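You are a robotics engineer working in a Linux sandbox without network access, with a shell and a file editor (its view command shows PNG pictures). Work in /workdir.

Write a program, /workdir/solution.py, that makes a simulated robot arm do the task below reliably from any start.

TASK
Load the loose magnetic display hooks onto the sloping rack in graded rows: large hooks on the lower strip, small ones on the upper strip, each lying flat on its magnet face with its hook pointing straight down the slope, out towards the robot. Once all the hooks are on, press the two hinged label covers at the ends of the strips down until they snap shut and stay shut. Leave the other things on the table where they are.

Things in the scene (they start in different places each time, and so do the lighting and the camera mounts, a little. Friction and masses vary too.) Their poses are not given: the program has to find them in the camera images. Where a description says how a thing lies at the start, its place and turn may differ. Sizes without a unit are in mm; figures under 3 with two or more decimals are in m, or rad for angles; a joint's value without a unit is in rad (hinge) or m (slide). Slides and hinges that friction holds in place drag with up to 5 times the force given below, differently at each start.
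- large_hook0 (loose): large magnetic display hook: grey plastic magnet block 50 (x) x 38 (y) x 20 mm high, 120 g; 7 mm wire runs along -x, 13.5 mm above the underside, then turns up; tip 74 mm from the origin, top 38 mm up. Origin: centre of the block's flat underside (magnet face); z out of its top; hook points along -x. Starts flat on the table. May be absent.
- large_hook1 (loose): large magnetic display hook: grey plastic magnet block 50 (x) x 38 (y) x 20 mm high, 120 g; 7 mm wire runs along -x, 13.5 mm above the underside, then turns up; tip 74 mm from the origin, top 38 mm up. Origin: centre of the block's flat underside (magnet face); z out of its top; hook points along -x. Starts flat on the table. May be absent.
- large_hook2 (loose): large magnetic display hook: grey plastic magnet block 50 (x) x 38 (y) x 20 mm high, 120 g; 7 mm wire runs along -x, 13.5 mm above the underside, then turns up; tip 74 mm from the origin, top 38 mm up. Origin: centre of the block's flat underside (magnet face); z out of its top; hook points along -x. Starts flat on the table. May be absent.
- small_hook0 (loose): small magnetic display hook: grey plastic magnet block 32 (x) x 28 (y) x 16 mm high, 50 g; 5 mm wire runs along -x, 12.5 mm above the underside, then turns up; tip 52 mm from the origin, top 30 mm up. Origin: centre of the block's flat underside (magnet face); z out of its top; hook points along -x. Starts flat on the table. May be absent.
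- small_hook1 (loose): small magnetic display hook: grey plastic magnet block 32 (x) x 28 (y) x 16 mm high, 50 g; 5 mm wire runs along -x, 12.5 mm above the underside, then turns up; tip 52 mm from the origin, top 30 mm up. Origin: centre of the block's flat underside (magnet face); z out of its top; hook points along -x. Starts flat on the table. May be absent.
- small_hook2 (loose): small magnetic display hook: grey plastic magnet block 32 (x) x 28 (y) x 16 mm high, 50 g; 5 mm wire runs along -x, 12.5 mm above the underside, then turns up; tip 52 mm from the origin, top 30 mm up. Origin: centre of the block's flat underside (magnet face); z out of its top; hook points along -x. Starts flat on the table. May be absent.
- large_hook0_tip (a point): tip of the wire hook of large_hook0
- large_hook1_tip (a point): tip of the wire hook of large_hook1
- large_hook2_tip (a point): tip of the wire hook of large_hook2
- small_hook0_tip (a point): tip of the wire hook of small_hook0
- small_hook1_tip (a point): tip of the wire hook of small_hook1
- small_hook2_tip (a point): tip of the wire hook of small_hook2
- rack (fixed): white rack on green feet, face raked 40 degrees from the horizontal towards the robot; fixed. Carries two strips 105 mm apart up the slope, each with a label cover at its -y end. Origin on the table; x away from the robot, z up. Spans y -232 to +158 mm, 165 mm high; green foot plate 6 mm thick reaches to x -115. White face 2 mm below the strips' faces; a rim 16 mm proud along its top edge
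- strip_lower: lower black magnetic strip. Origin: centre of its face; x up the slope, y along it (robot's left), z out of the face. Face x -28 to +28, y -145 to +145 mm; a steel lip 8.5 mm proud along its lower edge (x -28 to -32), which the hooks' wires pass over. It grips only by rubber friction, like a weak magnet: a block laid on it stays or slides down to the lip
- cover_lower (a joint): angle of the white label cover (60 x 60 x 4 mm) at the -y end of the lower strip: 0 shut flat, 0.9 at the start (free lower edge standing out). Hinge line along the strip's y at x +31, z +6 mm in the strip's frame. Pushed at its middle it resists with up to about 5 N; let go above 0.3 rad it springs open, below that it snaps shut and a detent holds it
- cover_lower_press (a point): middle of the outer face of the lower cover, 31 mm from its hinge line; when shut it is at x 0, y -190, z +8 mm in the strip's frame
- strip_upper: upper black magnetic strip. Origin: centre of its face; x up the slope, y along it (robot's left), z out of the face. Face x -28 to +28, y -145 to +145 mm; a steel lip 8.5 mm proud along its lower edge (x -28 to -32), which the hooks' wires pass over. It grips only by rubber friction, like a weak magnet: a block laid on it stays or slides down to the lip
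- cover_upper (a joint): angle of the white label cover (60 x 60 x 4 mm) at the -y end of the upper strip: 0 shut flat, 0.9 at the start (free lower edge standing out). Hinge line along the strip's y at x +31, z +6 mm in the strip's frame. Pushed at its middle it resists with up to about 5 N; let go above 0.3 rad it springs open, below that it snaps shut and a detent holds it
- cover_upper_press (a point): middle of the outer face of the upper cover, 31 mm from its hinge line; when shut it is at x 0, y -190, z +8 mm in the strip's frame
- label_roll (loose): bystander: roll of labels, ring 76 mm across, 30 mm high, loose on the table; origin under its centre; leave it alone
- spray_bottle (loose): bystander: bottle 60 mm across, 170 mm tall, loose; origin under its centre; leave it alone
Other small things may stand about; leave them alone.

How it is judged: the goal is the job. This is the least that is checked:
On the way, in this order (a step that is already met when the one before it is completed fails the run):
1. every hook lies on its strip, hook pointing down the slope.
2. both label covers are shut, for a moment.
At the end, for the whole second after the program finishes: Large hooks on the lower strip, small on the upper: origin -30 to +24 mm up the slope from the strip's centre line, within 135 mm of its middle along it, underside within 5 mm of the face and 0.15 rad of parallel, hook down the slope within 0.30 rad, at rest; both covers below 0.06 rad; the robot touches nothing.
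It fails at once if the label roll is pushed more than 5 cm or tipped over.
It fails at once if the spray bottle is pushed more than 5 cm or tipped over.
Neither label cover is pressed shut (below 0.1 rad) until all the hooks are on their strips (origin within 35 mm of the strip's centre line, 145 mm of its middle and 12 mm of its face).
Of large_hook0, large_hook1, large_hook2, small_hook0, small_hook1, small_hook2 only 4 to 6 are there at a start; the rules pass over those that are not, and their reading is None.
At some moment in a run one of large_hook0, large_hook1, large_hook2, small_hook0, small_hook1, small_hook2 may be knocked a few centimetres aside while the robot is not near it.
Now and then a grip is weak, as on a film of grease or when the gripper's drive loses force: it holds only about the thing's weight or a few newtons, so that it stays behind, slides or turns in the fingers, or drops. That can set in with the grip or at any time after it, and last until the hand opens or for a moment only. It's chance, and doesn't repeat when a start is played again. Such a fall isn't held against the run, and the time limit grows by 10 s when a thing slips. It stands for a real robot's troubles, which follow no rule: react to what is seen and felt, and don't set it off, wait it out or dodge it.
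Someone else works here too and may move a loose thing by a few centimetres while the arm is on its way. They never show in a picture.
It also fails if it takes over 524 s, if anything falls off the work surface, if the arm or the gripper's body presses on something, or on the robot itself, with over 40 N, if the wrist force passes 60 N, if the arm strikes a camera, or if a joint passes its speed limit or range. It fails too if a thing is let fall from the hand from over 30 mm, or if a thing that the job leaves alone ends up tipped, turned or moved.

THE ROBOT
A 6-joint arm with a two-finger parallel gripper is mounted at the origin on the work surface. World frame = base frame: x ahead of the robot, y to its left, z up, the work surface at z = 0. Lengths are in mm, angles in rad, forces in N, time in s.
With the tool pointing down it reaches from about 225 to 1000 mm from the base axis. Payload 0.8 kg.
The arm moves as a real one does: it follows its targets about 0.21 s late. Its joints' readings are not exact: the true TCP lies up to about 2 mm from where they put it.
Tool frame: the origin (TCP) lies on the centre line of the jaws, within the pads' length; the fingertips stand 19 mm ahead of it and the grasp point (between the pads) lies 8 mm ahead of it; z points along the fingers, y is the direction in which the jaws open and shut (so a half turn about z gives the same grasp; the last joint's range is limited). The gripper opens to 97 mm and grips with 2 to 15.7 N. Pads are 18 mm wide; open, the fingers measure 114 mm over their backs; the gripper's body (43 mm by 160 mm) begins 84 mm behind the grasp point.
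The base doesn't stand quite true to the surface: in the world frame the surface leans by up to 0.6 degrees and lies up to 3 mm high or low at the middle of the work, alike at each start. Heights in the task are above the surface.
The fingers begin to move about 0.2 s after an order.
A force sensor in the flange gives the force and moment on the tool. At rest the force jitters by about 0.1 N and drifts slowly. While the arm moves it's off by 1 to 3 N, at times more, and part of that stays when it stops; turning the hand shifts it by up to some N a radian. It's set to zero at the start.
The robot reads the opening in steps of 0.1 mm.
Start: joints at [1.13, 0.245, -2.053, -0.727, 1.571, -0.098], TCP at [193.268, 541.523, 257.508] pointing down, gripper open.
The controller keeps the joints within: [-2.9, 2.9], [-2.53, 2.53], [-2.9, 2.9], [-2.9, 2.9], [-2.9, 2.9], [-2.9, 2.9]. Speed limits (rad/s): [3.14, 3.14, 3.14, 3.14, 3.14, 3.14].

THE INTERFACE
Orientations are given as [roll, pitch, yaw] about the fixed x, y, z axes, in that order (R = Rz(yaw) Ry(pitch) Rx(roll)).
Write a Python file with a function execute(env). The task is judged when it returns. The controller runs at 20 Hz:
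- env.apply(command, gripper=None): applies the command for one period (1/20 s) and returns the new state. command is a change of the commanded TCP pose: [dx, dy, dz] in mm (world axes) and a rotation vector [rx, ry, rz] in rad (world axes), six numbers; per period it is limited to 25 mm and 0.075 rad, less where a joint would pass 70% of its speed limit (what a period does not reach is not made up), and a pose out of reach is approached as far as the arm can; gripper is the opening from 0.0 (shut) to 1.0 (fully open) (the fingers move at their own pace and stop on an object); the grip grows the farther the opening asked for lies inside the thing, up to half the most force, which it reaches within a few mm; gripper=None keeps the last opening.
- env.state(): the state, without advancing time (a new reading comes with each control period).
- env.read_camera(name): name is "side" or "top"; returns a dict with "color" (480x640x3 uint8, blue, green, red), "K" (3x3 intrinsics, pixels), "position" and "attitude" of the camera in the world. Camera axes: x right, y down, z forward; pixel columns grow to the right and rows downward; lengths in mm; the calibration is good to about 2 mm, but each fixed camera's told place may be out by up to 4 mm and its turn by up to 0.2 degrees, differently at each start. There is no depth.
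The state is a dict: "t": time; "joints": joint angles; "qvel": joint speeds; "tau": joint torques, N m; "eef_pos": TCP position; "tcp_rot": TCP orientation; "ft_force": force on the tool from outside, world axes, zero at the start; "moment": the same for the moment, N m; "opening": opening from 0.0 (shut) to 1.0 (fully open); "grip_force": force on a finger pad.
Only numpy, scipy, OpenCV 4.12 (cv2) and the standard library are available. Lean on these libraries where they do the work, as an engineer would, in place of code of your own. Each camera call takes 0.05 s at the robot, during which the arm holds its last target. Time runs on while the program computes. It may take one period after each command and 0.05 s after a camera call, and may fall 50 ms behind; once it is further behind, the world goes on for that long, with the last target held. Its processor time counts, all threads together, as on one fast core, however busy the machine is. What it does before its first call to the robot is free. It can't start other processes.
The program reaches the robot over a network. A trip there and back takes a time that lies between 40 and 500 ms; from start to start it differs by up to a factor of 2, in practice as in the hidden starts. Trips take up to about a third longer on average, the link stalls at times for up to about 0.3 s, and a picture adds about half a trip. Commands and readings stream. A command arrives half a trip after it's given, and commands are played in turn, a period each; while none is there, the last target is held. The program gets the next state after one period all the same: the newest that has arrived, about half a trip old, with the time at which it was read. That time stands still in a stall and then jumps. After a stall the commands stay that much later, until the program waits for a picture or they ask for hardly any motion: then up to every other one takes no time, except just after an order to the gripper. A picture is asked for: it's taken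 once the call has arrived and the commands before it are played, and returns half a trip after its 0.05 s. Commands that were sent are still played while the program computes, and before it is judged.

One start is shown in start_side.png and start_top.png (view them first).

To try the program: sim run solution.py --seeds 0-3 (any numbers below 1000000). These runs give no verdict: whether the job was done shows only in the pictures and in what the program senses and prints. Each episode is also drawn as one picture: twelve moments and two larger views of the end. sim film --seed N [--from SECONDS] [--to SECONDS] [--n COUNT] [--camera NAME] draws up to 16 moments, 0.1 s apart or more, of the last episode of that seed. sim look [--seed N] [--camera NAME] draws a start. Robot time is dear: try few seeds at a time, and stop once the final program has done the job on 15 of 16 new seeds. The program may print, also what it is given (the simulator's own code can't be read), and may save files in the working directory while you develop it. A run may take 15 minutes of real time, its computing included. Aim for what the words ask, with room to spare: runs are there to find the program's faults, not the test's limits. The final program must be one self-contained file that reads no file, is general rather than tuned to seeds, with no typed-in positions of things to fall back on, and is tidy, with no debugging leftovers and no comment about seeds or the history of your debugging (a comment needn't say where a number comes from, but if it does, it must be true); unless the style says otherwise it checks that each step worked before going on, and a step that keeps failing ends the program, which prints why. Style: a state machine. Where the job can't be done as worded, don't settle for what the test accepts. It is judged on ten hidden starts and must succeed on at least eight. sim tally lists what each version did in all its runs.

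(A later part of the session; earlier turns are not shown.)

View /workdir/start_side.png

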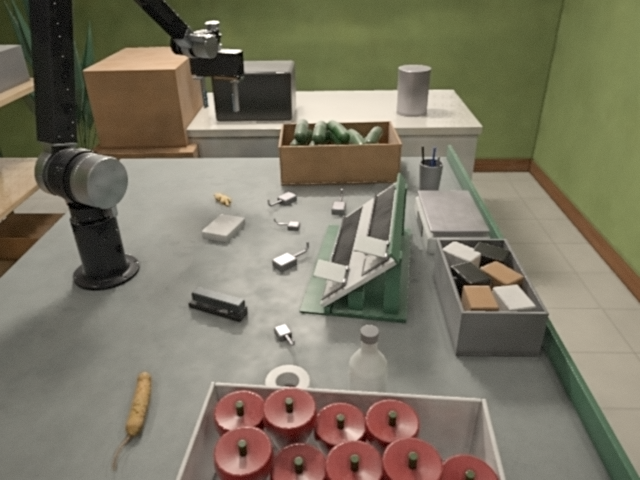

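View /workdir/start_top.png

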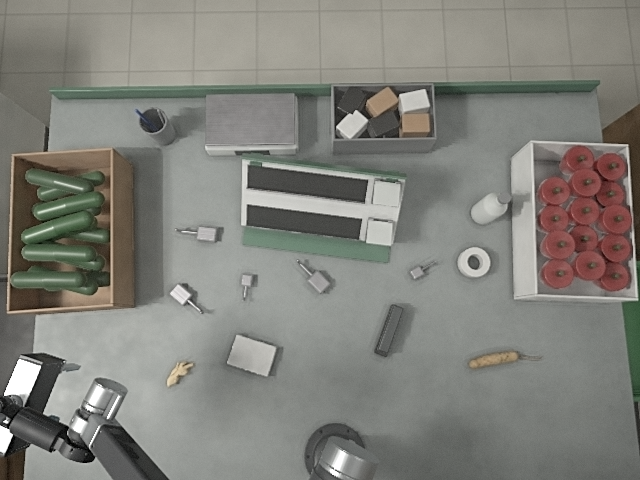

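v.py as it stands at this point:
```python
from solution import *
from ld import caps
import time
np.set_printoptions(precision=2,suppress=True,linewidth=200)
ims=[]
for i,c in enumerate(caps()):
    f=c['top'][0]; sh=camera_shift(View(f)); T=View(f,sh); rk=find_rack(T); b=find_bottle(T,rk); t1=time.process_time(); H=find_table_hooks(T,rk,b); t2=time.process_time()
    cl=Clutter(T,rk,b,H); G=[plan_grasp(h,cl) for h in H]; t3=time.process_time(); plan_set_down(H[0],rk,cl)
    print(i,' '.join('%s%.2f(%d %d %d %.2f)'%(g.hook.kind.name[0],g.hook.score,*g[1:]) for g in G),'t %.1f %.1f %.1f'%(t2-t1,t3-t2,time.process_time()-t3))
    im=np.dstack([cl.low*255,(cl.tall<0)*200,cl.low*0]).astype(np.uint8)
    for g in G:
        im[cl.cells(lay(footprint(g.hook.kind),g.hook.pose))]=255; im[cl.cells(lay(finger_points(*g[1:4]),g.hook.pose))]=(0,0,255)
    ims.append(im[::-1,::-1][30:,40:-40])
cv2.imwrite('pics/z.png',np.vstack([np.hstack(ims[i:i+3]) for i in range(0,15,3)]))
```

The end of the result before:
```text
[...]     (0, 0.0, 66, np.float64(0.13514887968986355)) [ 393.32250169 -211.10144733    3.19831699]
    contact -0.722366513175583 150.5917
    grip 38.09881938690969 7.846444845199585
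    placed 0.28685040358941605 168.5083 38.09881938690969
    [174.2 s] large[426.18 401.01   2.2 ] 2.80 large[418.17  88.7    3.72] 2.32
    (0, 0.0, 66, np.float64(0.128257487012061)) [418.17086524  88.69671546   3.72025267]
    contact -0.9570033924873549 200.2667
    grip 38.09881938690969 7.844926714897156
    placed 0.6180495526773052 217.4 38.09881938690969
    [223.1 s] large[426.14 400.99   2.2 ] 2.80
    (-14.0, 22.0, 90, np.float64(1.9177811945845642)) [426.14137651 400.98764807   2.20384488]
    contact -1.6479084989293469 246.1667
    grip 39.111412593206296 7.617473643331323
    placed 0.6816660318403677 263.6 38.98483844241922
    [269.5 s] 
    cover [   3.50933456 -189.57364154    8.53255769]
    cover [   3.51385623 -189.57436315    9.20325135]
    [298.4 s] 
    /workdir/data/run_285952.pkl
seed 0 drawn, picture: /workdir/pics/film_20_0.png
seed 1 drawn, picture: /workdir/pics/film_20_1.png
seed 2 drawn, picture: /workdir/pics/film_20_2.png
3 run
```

View /workdir/pics/film_20_0.png

```bash
cd /workdir; cat > v.py <<'E'
import pickle,cv2,numpy as np
rows=[]
for f in (291479,276297,285952):
    pics,log=pickle.load(open('data/run_%d.pkl'%f,'rb'))
    t=[p for p in pics if p[0]=='top'][-1][1]['color']; s=[p for p in pics if p[0]=='side'][-1][1]['color']
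    rows.append(np.hstack([cv2.resize(t[140:270,235:435],None,fx=5,fy=5,interpolation=cv2.INTER_CUBIC),cv2.resize(s[170:332,280:450],(682,650),interpolation=cv2.INTER_CUBIC)]))
cv2.imwrite('pics/z.png',np.vstack(rows))
np.set_printoptions(precision=2,suppress=True,linewidth=200)
pics,log=pickle.load(open('data/run_291479.pkl','rb'))
for c,g,s in log[::5]:
    if s['t']<61: print('%.2f'%s['t'],c[:3],s['eef_pos'],s['ft_force'],'%.1f %.1f'%(s['opening']*97,s['grip_force']))
E
python3 v.py
```

View /workdir/pics/z.png

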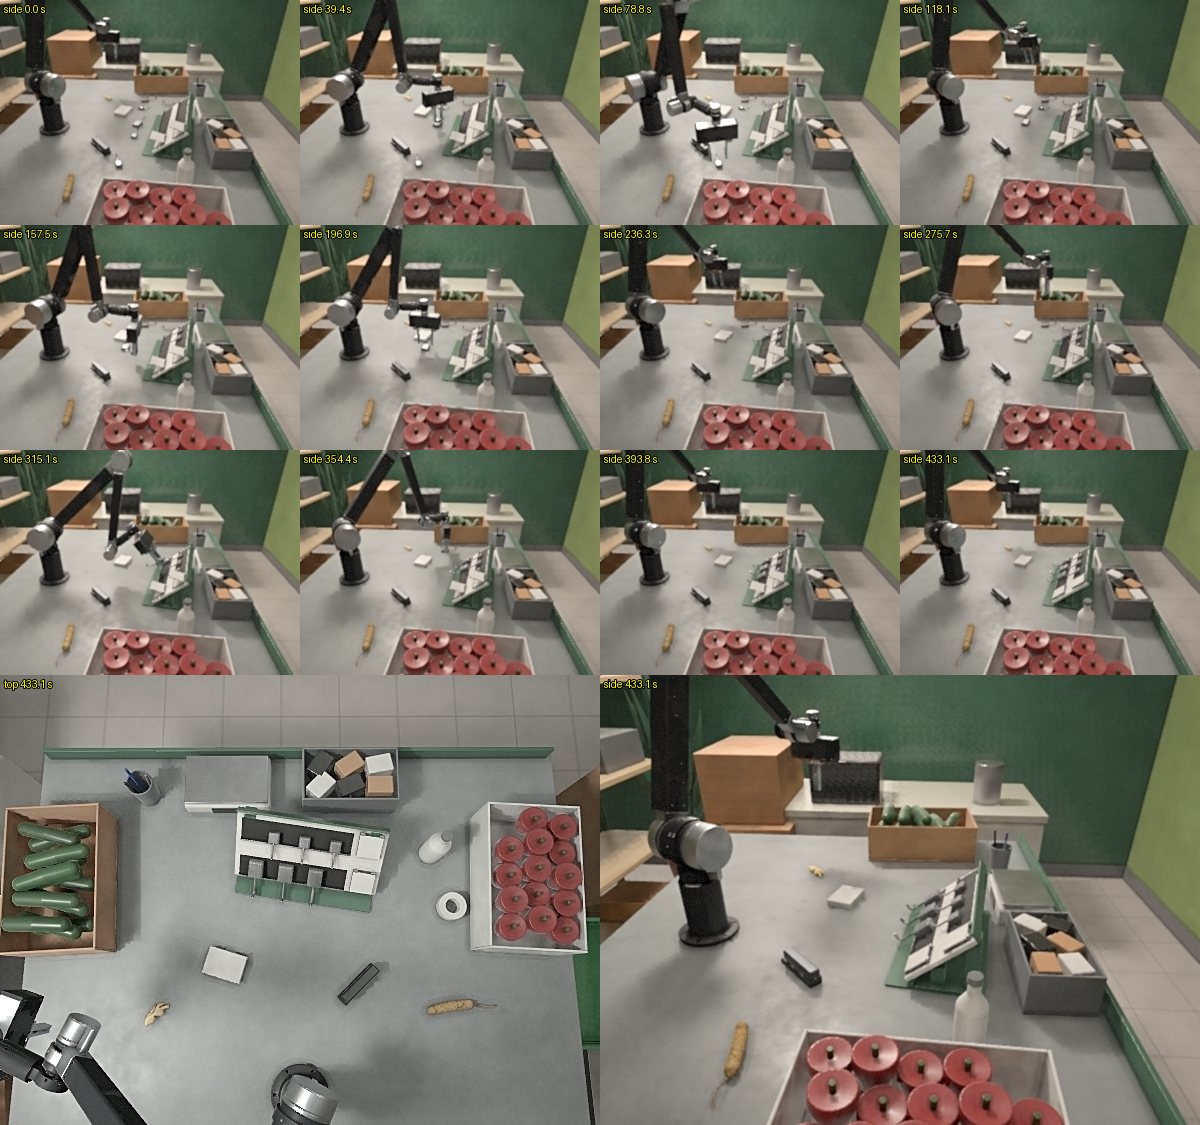

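```text
4.85 [0. 0. 0.] [193.07 541.1  256.74] [ 0.21 -0.17 -0.2 ] 97.0 0.0
5.17 [ 2.67 -1.6  -0.16] [193.08 541.1  256.74] [ 0.06 -0.06 -0.07] 97.0 0.0
5.39 [ 5.33 -3.52 -0.34] [193.08 541.11 256.74] [ 0.1   0.01 -0.07] 97.0 0.0
5.62 [ 7.37 -5.65 -0.5 ] [193.08 541.11 256.74] [ 0.1   0.16 -0.18] 96.8 0.0
5.92 [ 8.53 -7.95 -0.64] [200.42 539.51 258.72] [ 0.4  -0.64  0.21] 59.9 0.0
6.10 [  8.66 -10.22  -0.75] [208.79 533.92 258.07] [0.19 1.24 0.16] 56.1 0.0
6.40 [  7.77 -12.15  -0.83] [239.62 511.72 254.89] [ 0.68 -0.06 -0.82] 55.9 0.0
6.65 [  6.08 -13.43  -0.87] [276.82 482.34 252.38] [ 3.76 -1.23 -0.5 ] 55.9 0.0
6.81 [  3.93 -13.83  -0.87] [303.36 457.83 250.42] [ 3.89 -2.63 -0.35] 55.9 0.0
7.09 [  1.75 -13.3   -0.84] [352.03 402.65 246.35] [ 4.05 -2.39  0.94] 55.9 0.0
7.40 [ -0.08 -11.93  -0.77] [399.4  328.46 241.32] [ 5.65 -5.51  1.62] 55.9 0.0
7.55 [-1.3  -9.96 -0.66] [418.07 288.67 238.76] [ 7.4  -6.75 -0.4 ] 55.9 0.0
7.93 [-1.81 -7.64 -0.53] [448.55 183.73 232.16] [ 4.97 -8.44  1.18] 55.9 0.0
8.09 [-1.66 -5.17 -0.37] [453.77 141.97 229.53] [  3.97 -11.7    0.75] 55.9 0.0
8.42 [-1.01 -2.7  -0.2 ] [453.41  65.15 224.61] [  1.48 -14.7    0.65] 55.9 0.0
8.62 [-0.1  -0.24 -0.02] [447.86  24.58 221.91] [  0.59 -16.69  -1.19] 55.9 0.0
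8.90 [ 0.    0.   -7.54] [438.27 -16.16 219.08] [ -0.84 -16.36  -0.59] 55.9 0.0
9.18 [  0.     0.   -11.58] [429.61 -42.43 216.97] [ -1.91 -15.75   0.39] 55.9 0.0
9.38 [ 0.    0.   -8.83] [425.85 -52.21 216.1 ] [ -2.14 -15.14  -0.38] 55.9 0.0
9.64 [ 0.    0.   -0.91] [425.56 -55.65 212.59] [ -1.46 -16.51   1.11] 55.9 0.0
9.92 [0. 0. 0.] [426.34 -56.17 171.03] [ -2.6  -14.72  -0.17] 55.9 0.0
10.08 [0. 0. 0.] [426.55 -56.28 134.86] [ -2.16 -14.27   0.18] 55.9 0.0
10.43 [0. 0. 0.] [425.06 -55.95  77.81] [ -2.1  -15.18  -0.54] 55.9 0.0
10.65 [0. 0. 0.] [424.93 -55.91  70.29] [ -2.1  -15.61   0.57] 55.9 0.0
10.93 [0. 0. 0.] [424.64 -55.83  68.44] [ -2.64 -15.24   0.12] 55.9 0.0
12.18 [0. 0. 0.] [424.37 -55.83  67.77] [ -2.84 -15.17  -0.24] 55.9 0.0
12.45 [0. 0. 0.] [424.37 -55.83  67.77] [ -2.88 -15.35  -0.2 ] 55.9 0.0
12.71 [ 0.   0.  -0.4] [424.32 -56.15  67.76] [ -2.58 -15.17  -0.19] 55.9 0.0
12.90 [0. 0. 0.] [424.31 -56.23  67.77] [ -2.49 -14.89  -0.05] 55.9 0.0
13.18 [0. 0. 0.] [424.31 -56.23  67.77] [ -2.53 -15.11  -0.28] 55.9 0.0
13.46 [ 0.    0.   -0.36] [424.39 -56.26  66.71] [ -3.22 -14.82   0.19] 55.9 0.0
13.68 [ 0.    0.   -0.07] [424.4  -56.26  65.67] [ -2.62 -15.16   0.06] 55.9 0.0
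13.90 [0. 0. 0.] [424.46 -56.28  65.64] [ -2.78 -15.29   0.16] 55.9 0.0
14.16 [ 0.    0.   -0.09] [424.51 -56.29  65.32] [ -2.43 -15.12   0.19] 55.9 0.0
14.43 [ 0.    0.   -0.33] [423.91 -56.13  63.69] [ -2.7  -15.51  -0.01] 55.9 0.0
14.71 [ 0.    0.   -0.01] [423.96 -56.14  63.36] [ -2.56 -15.59   0.05] 55.9 0.0
14.95 [ 0.    0.   -0.02] [423.99 -56.15  63.27] [ -2.71 -15.58  -0.15] 55.9 0.0
15.20 [ 0.    0.   -0.23] [424.04 -56.16  62.41] [ -2.96 -15.86   0.38] 55.9 0.0
15.43 [ 0.    0.   -0.21] [424.02 -56.16  61.24] [ -2.71 -15.65  -0.05] 55.9 0.0
15.71 [ 0.    0.   -0.04] [424.1  -56.11  61.03] [ -2.42 -15.36   0.19] 55.9 0.0
15.95 [ 0.   0.  -0.1] [424.16 -55.94  60.65] [ -2.55 -14.92  -0.02] 55.9 0.0
16.17 [ 0.    0.   -0.25] [424.2  -55.67  59.61] [ -2.62 -15.21  -0.01] 55.9 0.0
16.40 [ 0.    0.   -0.13] [424.22 -55.66  58.93] [ -3.14 -15.39   0.2 ] 55.9 0.0
16.71 [ 0.    0.   -0.05] [424.25 -55.68  58.62] [ -2.6  -14.91   0.22] 55.9 0.0
16.89 [ 0.    0.   -0.13] [424.27 -55.68  58.28] [ -2.26 -15.42   0.06] 55.9 0.0
17.20 [ 0.    0.   -0.22] [424.27 -55.68  57.05] [ -2.43 -15.52   0.22] 55.9 0.0
17.42 [ 0.   0.  -0.1] [424.28 -55.69  56.53] [ -2.6  -15.71  -0.23] 55.9 0.0
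17.69 [ 0.   0.  -0.1] [424.3  -55.69  56.17] [ -2.89 -15.73  -0.48] 55.9 0.0
17.94 [ 0.    0.   -0.21] [424.33 -55.7   55.31] [ -2.65 -15.34  -0.03] 55.9 0.0
18.21 [ 0.    0.   -0.13] [424.3  -55.69  54.4 ] [ -2.77 -15.27  -0.11] 55.9 0.0
18.38 [ 0.    0.   -0.01] [424.32 -55.7   54.13] [ -2.51 -15.4    0.22] 55.9 0.0
18.68 [ 0.    0.   -0.12] [424.34 -55.7   53.57] [ -2.68 -15.28   0.22] 55.9 0.0
18.96 [ 0.    0.   -0.21] [424.3  -55.69  52.45] [ -2.14 -15.77   0.08] 55.9 0.0
19.20 [ 0.    0.   -0.08] [424.32 -55.7   51.96] [ -2.1  -15.66   0.08] 55.9 0.0
19.44 [ 0.    0.   -0.09] [424.34 -55.7   51.58] [ -2.36 -15.37  -0.24] 55.9 0.0
19.68 [ 0.    0.   -0.14] [424.31 -55.7   50.73] [ -2.28 -15.06   0.15] 55.9 0.0
19.95 [ 0.    0.   -0.11] [424.28 -55.68  49.9 ] [ -2.48 -15.29   0.49] 55.9 0.0
20.18 [ 0.    0.   -0.07] [424.31 -55.69  49.59] [ -2.24 -14.95   0.4 ] 55.9 0.0
20.35 [ 0.    0.   -0.05] [424.3  -55.69  49.16] [ -2.4  -15.22   0.28] 55.9 0.0
20.59 [ 0.    0.   -0.18] [424.26 -55.68  48.29] [ -1.55 -15.34   0.07] 55.9 0.0
20.91 [ 0.    0.   -0.04] [424.25 -55.67  47.56] [ -2.25 -15.16   0.03] 55.9 0.0
21.18 [ 0.    0.   -0.14] [424.24 -55.67  47.11] [ -2.55 -15.24   0.39] 55.9 0.0
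21.43 [ 0.    0.   -0.15] [424.23 -55.67  46.46] [ -2.11 -14.65   0.39] 55.9 0.0
21.71 [ 0.    0.   -0.29] [424.15 -55.65  45.43] [ -2.4  -14.88  -0.4 ] 55.9 0.0
21.96 [ 0.    0.   -0.07] [424.16 -55.72  45.09] [ -2.09 -14.5   -0.05] 55.9 0.0
22.15 [ 0.   0.  -0.1] [424.14 -55.72  44.69] [ -2.6  -14.69  -0.13] 55.9 0.0
22.46 [ 0.   0.  -0.4] [424.08 -55.7   43.58] [ -2.31 -14.47   0.08] 55.9 0.0
22.70 [ 0.    0.   -0.07] [424.04 -55.69  43.02] [ -2.35 -14.91  -0.17] 55.9 0.0
22.89 [ 0.    0.   -0.08] [424.05 -55.69  42.76] [ -2.08 -14.58   0.22] 55.9 0.0
23.20 [ 0.    0.   -0.28] [424.67 -55.86  42.1 ] [ -3.1  -15.13   0.19] 55.9 0.0
23.43 [ 0.    0.   -0.16] [424.57 -55.83  41.1 ] [ -2.63 -15.04   0.27] 55.9 0.0
23.62 [ 0.    0.   -0.09] [424.57 -55.83  40.77] [ -2.67 -15.32  -0.05] 55.9 0.0
23.94 [ 0.    0.   -0.15] [424.55 -55.82  40.08] [ -2.15 -15.13   0.22] 55.9 0.0
24.06 [ 0.    0.   -0.15] [424.49 -55.81  39.54] [ -2.51 -15.38  -0.66] 55.9 0.0
24.43 [ 0.   0.  -0.1] [424.45 -55.8   38.76] [ -2.11 -15.74   0.29] 55.9 0.0
24.69 [ 0.    0.   -0.05] [424.41 -55.79  38.35] [ -2.58 -15.16   0.18] 55.9 0.0
24.89 [ 0.    0.   -0.16] [424.39 -55.79  37.92] [ -2.71 -15.    -0.05] 55.9 0.0
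25.20 [ 0.   0.  -0.4] [424.28 -55.75  36.84] [ -2.56 -15.2   -0.1 ] 55.9 0.0
25.46 [ 0.    0.   -0.11] [424.19 -56.07  36.21] [ -2.78 -15.09  -0.16] 55.9 0.0
25.62 [ 0.    0.   -0.01] [424.18 -56.07  35.92] [ -2.5  -15.46   0.3 ] 55.9 0.0
25.78 [ 0.    0.   -0.03] [424.17 -55.99  35.57] [ -2.4  -14.96   0.71] 55.9 0.0
26.19 [ 0.    0.   -0.12] [424.02 -55.96  34.17] [ -2.73 -15.31   0.48] 55.9 0.0
26.41 [ 0.    0.   -0.01] [424.01 -55.96  33.88] [ -2.67 -15.52   0.25] 55.9 0.0
26.70 [ 0.   0.  -0.1] [424.64 -56.12  33.54] [ -2.89 -15.29   0.07] 55.9 0.0
26.92 [ 0.   0.  -0.3] [424.51 -56.09  32.46] [ -2.77 -15.63  -0.08] 55.9 0.0
27.20 [ 0.   0.  -0.4] [424.44 -56.07  31.78] [ -2.68 -15.53   0.02] 55.9 0.0
27.42 [ 0.    0.   -0.05] [424.42 -56.06  31.54] [ -2.28 -15.27   0.08] 55.9 0.0
27.69 [ 0.    0.   -0.09] [424.38 -56.05  30.95] [ -2.38 -15.2   -0.36] 55.9 0.0
27.96 [ 0.    0.   -0.09] [424.28 -56.03  30.13] [ -2.93 -15.44  -0.17] 55.9 0.0
28.16 [ 0.    0.   -0.15] [424.18 -56.    29.49] [ -2.71 -15.15   0.06] 55.9 0.0
28.42 [ 0.    0.   -0.13] [424.17 -56.    29.1 ] [ -3.   -15.04   0.46] 55.9 0.0
28.57 [0. 0. 0.] [424.06 -55.97  28.42] [ -1.77 -15.46   0.1 ] 55.9 0.0
28.92 [ 0.    0.   -0.07] [424.62 -56.12  27.62] [ -2.72 -15.06  -0.11] 55.9 0.0
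29.18 [ 0.    0.   -0.08] [424.6  -56.11  27.31] [ -2.88 -15.13   0.01] 55.9 0.0
29.46 [ 0.    0.   -0.15] [424.51 -56.09  26.58] [ -2.7  -14.96  -0.12] 55.9 0.0
29.68 [ 0.    0.   -0.06] [424.42 -55.7   25.74] [ -2.64 -15.22  -0.4 ] 55.9 0.0
29.88 [ 0.    0.   -0.05] [424.38 -55.65  25.35] [ -2.52 -14.97  -0.18] 55.9 0.0
30.09 [ 0.    0.   -0.11] [424.33 -55.63  24.92] [ -2.33 -15.25  -0.05] 55.9 0.0
30.42 [ 0.    0.   -0.27] [424.18 -55.6   23.96] [ -1.94 -15.15  -0.  ] 55.9 0.0
30.63 [ 0.    0.   -0.13] [424.1  -55.58  23.42] [ -2.35 -15.43   0.17] 55.9 0.0
30.92 [ 0.    0.   -0.07] [424.51 -55.69  23.02] [ -2.45 -15.48   0.58] 55.9 0.0
31.21 [ 0.    0.   -0.21] [424.58 -55.71  22.14] [ -2.46 -15.3    0.36] 55.9 0.0
31.43 [ 0.    0.   -0.14] [424.46 -55.67  21.41] [ -2.19 -15.52   0.13] 55.9 0.0
31.61 [ 0.    0.   -0.11] [424.39 -55.69  21.01] [ -2.36 -15.15   0.38] 55.9 0.0
31.82 [0. 0. 0.] [424.35 -55.71  20.69] [ -2.18 -15.28   0.62] 55.9 0.0
32.14 [ 0.    0.   -0.19] [424.13 -55.66  19.48] [ -2.38 -15.35   0.57] 55.9 0.0
32.44 [ 0.    0.   -0.03] [424.47 -55.75  19.13] [ -2.51 -15.19   0.2 ] 55.9 0.0
32.70 [ 0.    0.   -0.12] [424.63 -55.79  18.67] [ -2.41 -15.52   0.22] 55.9 0.0
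32.96 [ 0.    0.   -0.11] [424.67 -55.8   18.32] [ -9.46 -13.94   9.86] 55.9 4.9
33.17 [0. 0. 0.] [424.74 -55.82  18.22] [-16.68 -11.95  19.91] 55.8 9.7
33.45 [0. 0. 0.] [424.97 -55.88  18.15] [-18.07 -11.26  23.22] 55.3 11.3
33.69 [0. 0. 0.] [424.77 -55.83  18.32] [ -6.63 -13.98   8.89] 55.7 4.4
33.88 [0. 0. 0.] [424.16 -55.66  20.22] [ -2.47 -15.85   0.49] 55.9 0.0
34.14 [ 0.    0.   -0.93] [425.2  -55.95  23.24] [ -2.47 -15.48   0.03] 55.9 0.0
34.39 [0. 0. 0.] [425.45 -56.01  23.91] [ -2.42 -15.37  -0.17] 55.9 0.0
34.70 [0. 0. 0.] [425.48 -56.02  24.01] [ -2.24 -15.28   0.03] 55.9 0.0
34.88 [0. 0. 0.] [425.3  -55.97  23.98] [ -2.42 -14.8    0.07] 55.9 0.0
35.20 [0. 0. 0.] [424.99 -55.88  22.74] [ -2.87 -14.96  -0.13] 55.9 0.0
35.43 [0. 0. 0.] [424.37 -55.72  21.17] [ -2.35 -15.79  -0.05] 55.9 0.0
35.70 [0. 0. 0.] [424.24 -55.69  20.84] [ -2.72 -15.79   0.03] 55.9 0.0
35.94 [0. 0. 0.] [424.22 -55.68  20.8 ] [ -2.78 -15.95  -0.04] 55.9 0.0
36.21 [0. 0. 0.] [424.22 -55.68  20.79] [ -2.66 -15.95   0.1 ] 55.9 0.0
36.46 [0. 0. 0.] [424.22 -55.67  20.79] [ -2.63 -15.82   0.27] 50.0 0.0
36.70 [0. 0. 0.] [424.19 -56.01  20.79] [ -2.79 -15.36   0.39] 28.1 7.8
36.96 [0. 0. 0.] [424.19 -56.02  20.79] [ -2.58 -15.18   0.46] 28.1 7.8
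37.11 [0.   0.   5.12] [424.19 -56.02  20.79] [ -2.74 -15.47   0.12] 28.1 7.8
37.38 [0.   0.   4.33] [424.19 -56.02  20.79] [ -2.44 -15.34   0.35] 28.1 7.8
37.70 [0.15 0.66 0.02] [424.15 -56.02  20.78] [ -1.45 -15.75   2.44] 28.1 7.9
37.94 [0.61 2.75 0.09] [424.15 -56.02  36.26] [ -2.41 -15.24   0.02] 28.1 7.8
38.14 [0.99 4.44 0.15] [424.9  -56.22  56.33] [ -2.8  -15.03  -0.32] 28.1 7.8
38.45 [1.22 5.49 0.18] [424.58 -55.93  67.83] [ -2.2  -15.45  -0.82] 28.1 7.8
38.67 [1.28 5.74 0.19] [425.04 -47.48  68.27] [ -1.45 -14.69  -1.25] 28.1 7.8
38.96 [1.15 5.16 0.17] [425.7  -26.74  67.79] [  0.37 -14.6   -0.12] 28.1 7.8
39.18 [0.85 3.83 0.13] [430.64  -4.74  68.46] [  0.   -13.93  -0.64] 28.1 7.8
39.39 [0.43 1.95 0.06] [435.88  18.09  69.16] [  3.42 -13.82   0.42] 28.1 7.8
39.67 [ 0.73 -0.12  0.28] [442.07  45.29  70.14] [  5.37 -11.52   0.24] 28.1 7.8
39.93 [ 6.73 -1.09  2.61] [447.56  68.18  71.41] [ 6.27 -9.75 -0.07] 28.1 7.8
40.21 [ 7.38 -1.19  2.86] [451.74  85.53  72.67] [ 6.67 -8.44 -0.22] 28.1 7.8
40.45 [ 2.17 -0.35  0.84] [456.19  92.33  74.97] [ 6.33 -7.64 -0.81] 28.1 7.8
40.67 [ 4.42 -0.71  3.75] [477.29  92.13  83.73] [ 6.32 -9.04 -0.16] 28.1 7.8
40.96 [ 7.33 -1.18  6.23] [509.9   87.01  95.97] [ 6.32 -8.46  2.26] 28.1 7.8
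41.17 [ 4.42 -0.71  3.75] [531.42  82.59 103.11] [ 5.32 -7.24  3.32] 28.1 7.8
41.38 [ 1.52 -0.24 -1.83] [542.61  80.58 107.97] [ 4.96 -7.55  4.1 ] 28.1 7.8
41.62 [ 2.32 -0.37 -2.8 ] [560.25  80.36 118.74] [ 4.66 -7.75  3.58] 28.1 7.8
41.95 [0. 0. 0.] [603.21  74.25 155.81] [ 4.63 -8.25  4.74] 28.1 7.8
42.15 [0. 0. 0.] [618.45  71.46 169.44] [ 5.28 -7.05  4.74] 28.1 7.8
42.44 [0. 0. 0.] [632.59  66.95 166.6 ] [ 4.41 -7.56  5.86] 28.1 7.8
42.66 [0. 0. 0.] [639.04  65.06 155.07] [ 5.57 -7.18  4.38] 28.1 7.8
42.93 [0. 0. 0.] [640.39  64.91 153.8 ] [ 4.92 -6.83  4.92] 28.1 7.8
44.80 [0. 0. 0.] [640.54  64.93 153.52] [ 4.75 -7.02  4.96] 28.1 7.8
45.09 [0. 0. 0.] [640.54  64.93 153.52] [ 4.91 -7.04  4.86] 28.1 7.8
45.39 [ 0.25 -0.04 -0.31] [640.53  64.92 153.52] [ 4.81 -7.    4.74] 28.1 7.8
45.56 [0. 0. 0.] [640.54  64.93 153.51] [ 4.84 -7.12  4.88] 28.1 7.8
45.85 [0. 0. 0.] [640.54  64.92 153.51] [ 4.98 -7.14  5.03] 28.1 7.8
46.14 [ 0.24 -0.04 -0.29] [641.23  64.97 152.8 ] [ 4.74 -7.05  5.29] 28.1 7.8
46.41 [ 0.13 -0.02 -0.15] [641.88  64.58 151.85] [ 4.51 -7.2   4.68] 28.1 7.8
46.60 [0. 0. 0.] [641.95  64.49 151.86] [ 4.41 -7.58  4.75] 28.1 7.8
46.86 [ 0.1  -0.02 -0.12] [642.23  64.5  151.47] [ 5.09 -7.17  4.96] 28.1 7.8
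47.16 [ 0.17 -0.03 -0.2 ] [643.1   64.63 150.39] [ 4.87 -6.9   5.07] 28.1 7.8
47.41 [ 0.02 -0.   -0.02] [643.3   64.64 150.16] [ 4.54 -6.86  5.26] 28.1 7.8
47.64 [ 0.06 -0.01 -0.07] [643.49  64.65 149.96] [ 4.9  -6.95  4.85] 28.1 7.8
47.84 [ 0.02 -0.   -0.02] [643.79  64.45 149.6 ] [ 4.72 -6.74  5.14] 28.1 7.8
48.02 [0. 0. 0.] [644.38  64.   148.92] [ 5.45 -6.82  4.96] 28.1 7.8
48.40 [ 0.03 -0.   -0.03] [644.82  64.08 148.39] [ 4.9  -7.05  4.8 ] 28.1 7.8
48.63 [ 0.05 -0.01 -0.05] [645.05  64.09 148.09] [ 4.84 -7.6   4.87] 28.1 7.8
48.89 [ 0.12 -0.02 -0.15] [645.58  64.12 147.43] [ 5.02 -7.06  4.98] 28.1 7.8
49.16 [ 0.11 -0.02 -0.14] [646.11  64.22 146.75] [ 4.47 -6.98  5.19] 28.1 7.8
49.27 [0. 0. 0.] [646.25  64.23 146.57] [ 4.46 -6.85  5.12] 28.1 7.8
49.65 [ 0.25 -0.04 -0.31] [646.88  63.81 145.88] [ 4.78 -6.85  4.7 ] 28.1 7.8
49.87 [ 0.07 -0.01 -0.08] [647.31  63.59 145.37] [ 4.97 -7.26  4.98] 28.1 7.8
50.10 [ 0.05 -0.01 -0.06] [647.6   63.68 144.98] [ 5.29 -7.26  5.02] 28.1 7.8
50.36 [ 0.1  -0.02 -0.12] [647.98  63.71 144.57] [ 5.22 -7.53  4.96] 28.1 7.8
50.62 [ 0.12 -0.02 -0.15] [648.55  63.73 143.8 ] [ 4.81 -6.9   4.89] 28.1 7.8
50.91 [0. 0. 0.] [648.94  63.82 143.34] [ 4.84 -7.34  4.84] 28.1 7.8
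51.15 [ 0.08 -0.01 -0.1 ] [649.28  63.42 142.99] [ 4.51 -7.62  4.48] 28.1 7.8
51.41 [ 0.09 -0.02 -0.11] [649.74  63.23 142.44] [ 4.72 -6.93  4.39] 28.1 7.8
51.64 [ 0.07 -0.01 -0.09] [650.15  63.25 141.91] [ 5.15 -7.12  5.19] 28.1 7.8
51.84 [ 0.01 -0.   -0.02] [650.45  63.35 141.55] [ 4.69 -7.28  4.47] 28.1 7.8
52.15 [ 0.11 -0.02 -0.13] [651.05  63.37 140.81] [ 4.6  -7.57  4.35] 28.1 7.8
52.31 [ 0.09 -0.02 -0.11] [651.34  63.39 140.44] [ 4.7  -7.77  3.81] 28.1 7.8
52.66 [ 0.07 -0.01 -0.08] [651.82  62.9  139.95] [ 4.45 -7.17  4.08] 28.1 7.8
52.84 [ 0.03 -0.   -0.03] [651.87  62.92 139.8 ] [ 0.52 -6.66  7.54] 28.1 7.8
53.14 [0. 0. 0.] [652.    62.96 139.65] [-2.99 -5.75 10.73] 28.1 7.9
53.37 [0. 0. 0.] [652.02  62.96 139.59] [-6.01 -5.77 13.48] 28.1 7.9
53.60 [0. 0. 0.] [652.02  62.97 139.58] [-6.95 -5.68 14.35] 28.1 7.9
53.83 [0. 0. 0.] [652.02  62.97 139.58] [-7.21 -5.79 14.27] 28.1 7.9
54.15 [0. 0. 0.] [652.02  62.96 139.58] [-6.95 -5.64 14.41] 28.1 7.9
54.41 [0. 0. 0.] [652.02  62.96 139.57] [-7.18 -5.87 14.45] 28.1 7.9
54.62 [ 0.59 -0.09 -0.71] [652.02  62.97 139.58] [-7.19 -5.87 14.5 ] 28.1 7.9
54.88 [0. 0. 0.] [652.02  62.96 139.57] [-7.13 -5.91 14.39] 28.1 7.9
55.14 [0. 0. 0.] [652.02  62.96 139.58] [-7.13 -5.73 14.52] 28.1 7.9
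55.34 [0. 0. 0.] [652.02  62.96 139.58] [-6.85 -5.91 14.35] 28.1 7.9
55.58 [0. 0. 0.] [652.02  62.96 139.58] [-6.96 -5.92 14.25] 28.1 7.9
55.87 [0. 0. 0.] [652.23  62.84 139.09] [ 4.89 -6.81  5.05] 41.1 0.0
56.14 [-0.51  0.08  0.62] [652.13  62.85 138.67] [ 4.59 -7.31  4.82] 44.0 0.0
56.41 [-4.12  0.67  4.98] [652.1   62.84 138.54] [ 4.71 -7.52  4.79] 44.0 0.0
56.58 [-2.41  0.39  2.91] [652.09  62.84 138.51] [ 4.76 -7.43  5.06] 44.0 0.0
56.88 [0.   0.   3.71] [652.43  62.85 140.75] [ 4.54 -7.26  5.2 ] 44.0 0.0
57.05 [0.   0.   3.71] [646.03  62.54 149.9 ] [ 4.69 -6.55  4.91] 44.0 0.0
57.38 [-0.81  4.33  0.26] [622.85  67.07 176.7 ] [ 4.72 -7.73  4.29] 44.0 0.0
57.64 [-3.18 12.18  0.76] [617.27  68.65 188.16] [ 4.67 -7.1   4.59] 44.0 0.0
57.87 [-7.16 17.65  1.16] [616.9   68.79 207.72] [ 5.03 -7.71  4.38] 44.0 0.0
58.02 [-12.19  19.43   1.41] [616.26  69.97 213.96] [ 4.84 -6.75  5.28] 44.0 0.0
58.39 [-16.38  17.32   1.49] [602.31 117.93 214.87] [ 4.46 -5.42  6.38] 44.0 0.0
58.64 [-17.72  12.61   1.38] [577.87 191.58 219.28] [ 5.34 -4.93  3.98] 44.0 0.0
58.86 [-15.33   7.42   1.09] [538.63 271.22 224.63] [ 6.27 -3.59  3.25] 44.0 0.0
59.10 [-9.77  3.36  0.67] [473.83 360.82 231.87] [ 4.68 -3.48  2.65] 44.0 0.0
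59.36 [-2.36  0.67  0.16] [387.26 441.44 239.61] [ 2.38 -0.81  1.86] 44.0 0.0
59.66 [0. 0. 0.] [300.05 495.79 246.29] [2.07 1.43 0.33] 44.0 0.0
59.88 [0. 0. 0.] [242.72 521.28 250.47] [ 1.52  0.58 -0.65] 44.0 0.0
60.16 [0. 0. 0.] [203.43 537.19 255.53] [ 1.17  0.2  -0.67] 44.0 0.0
60.41 [0. 0. 0.] [194.45 540.8  257.03] [-0.47  0.5  -0.1 ] 44.0 0.0
```

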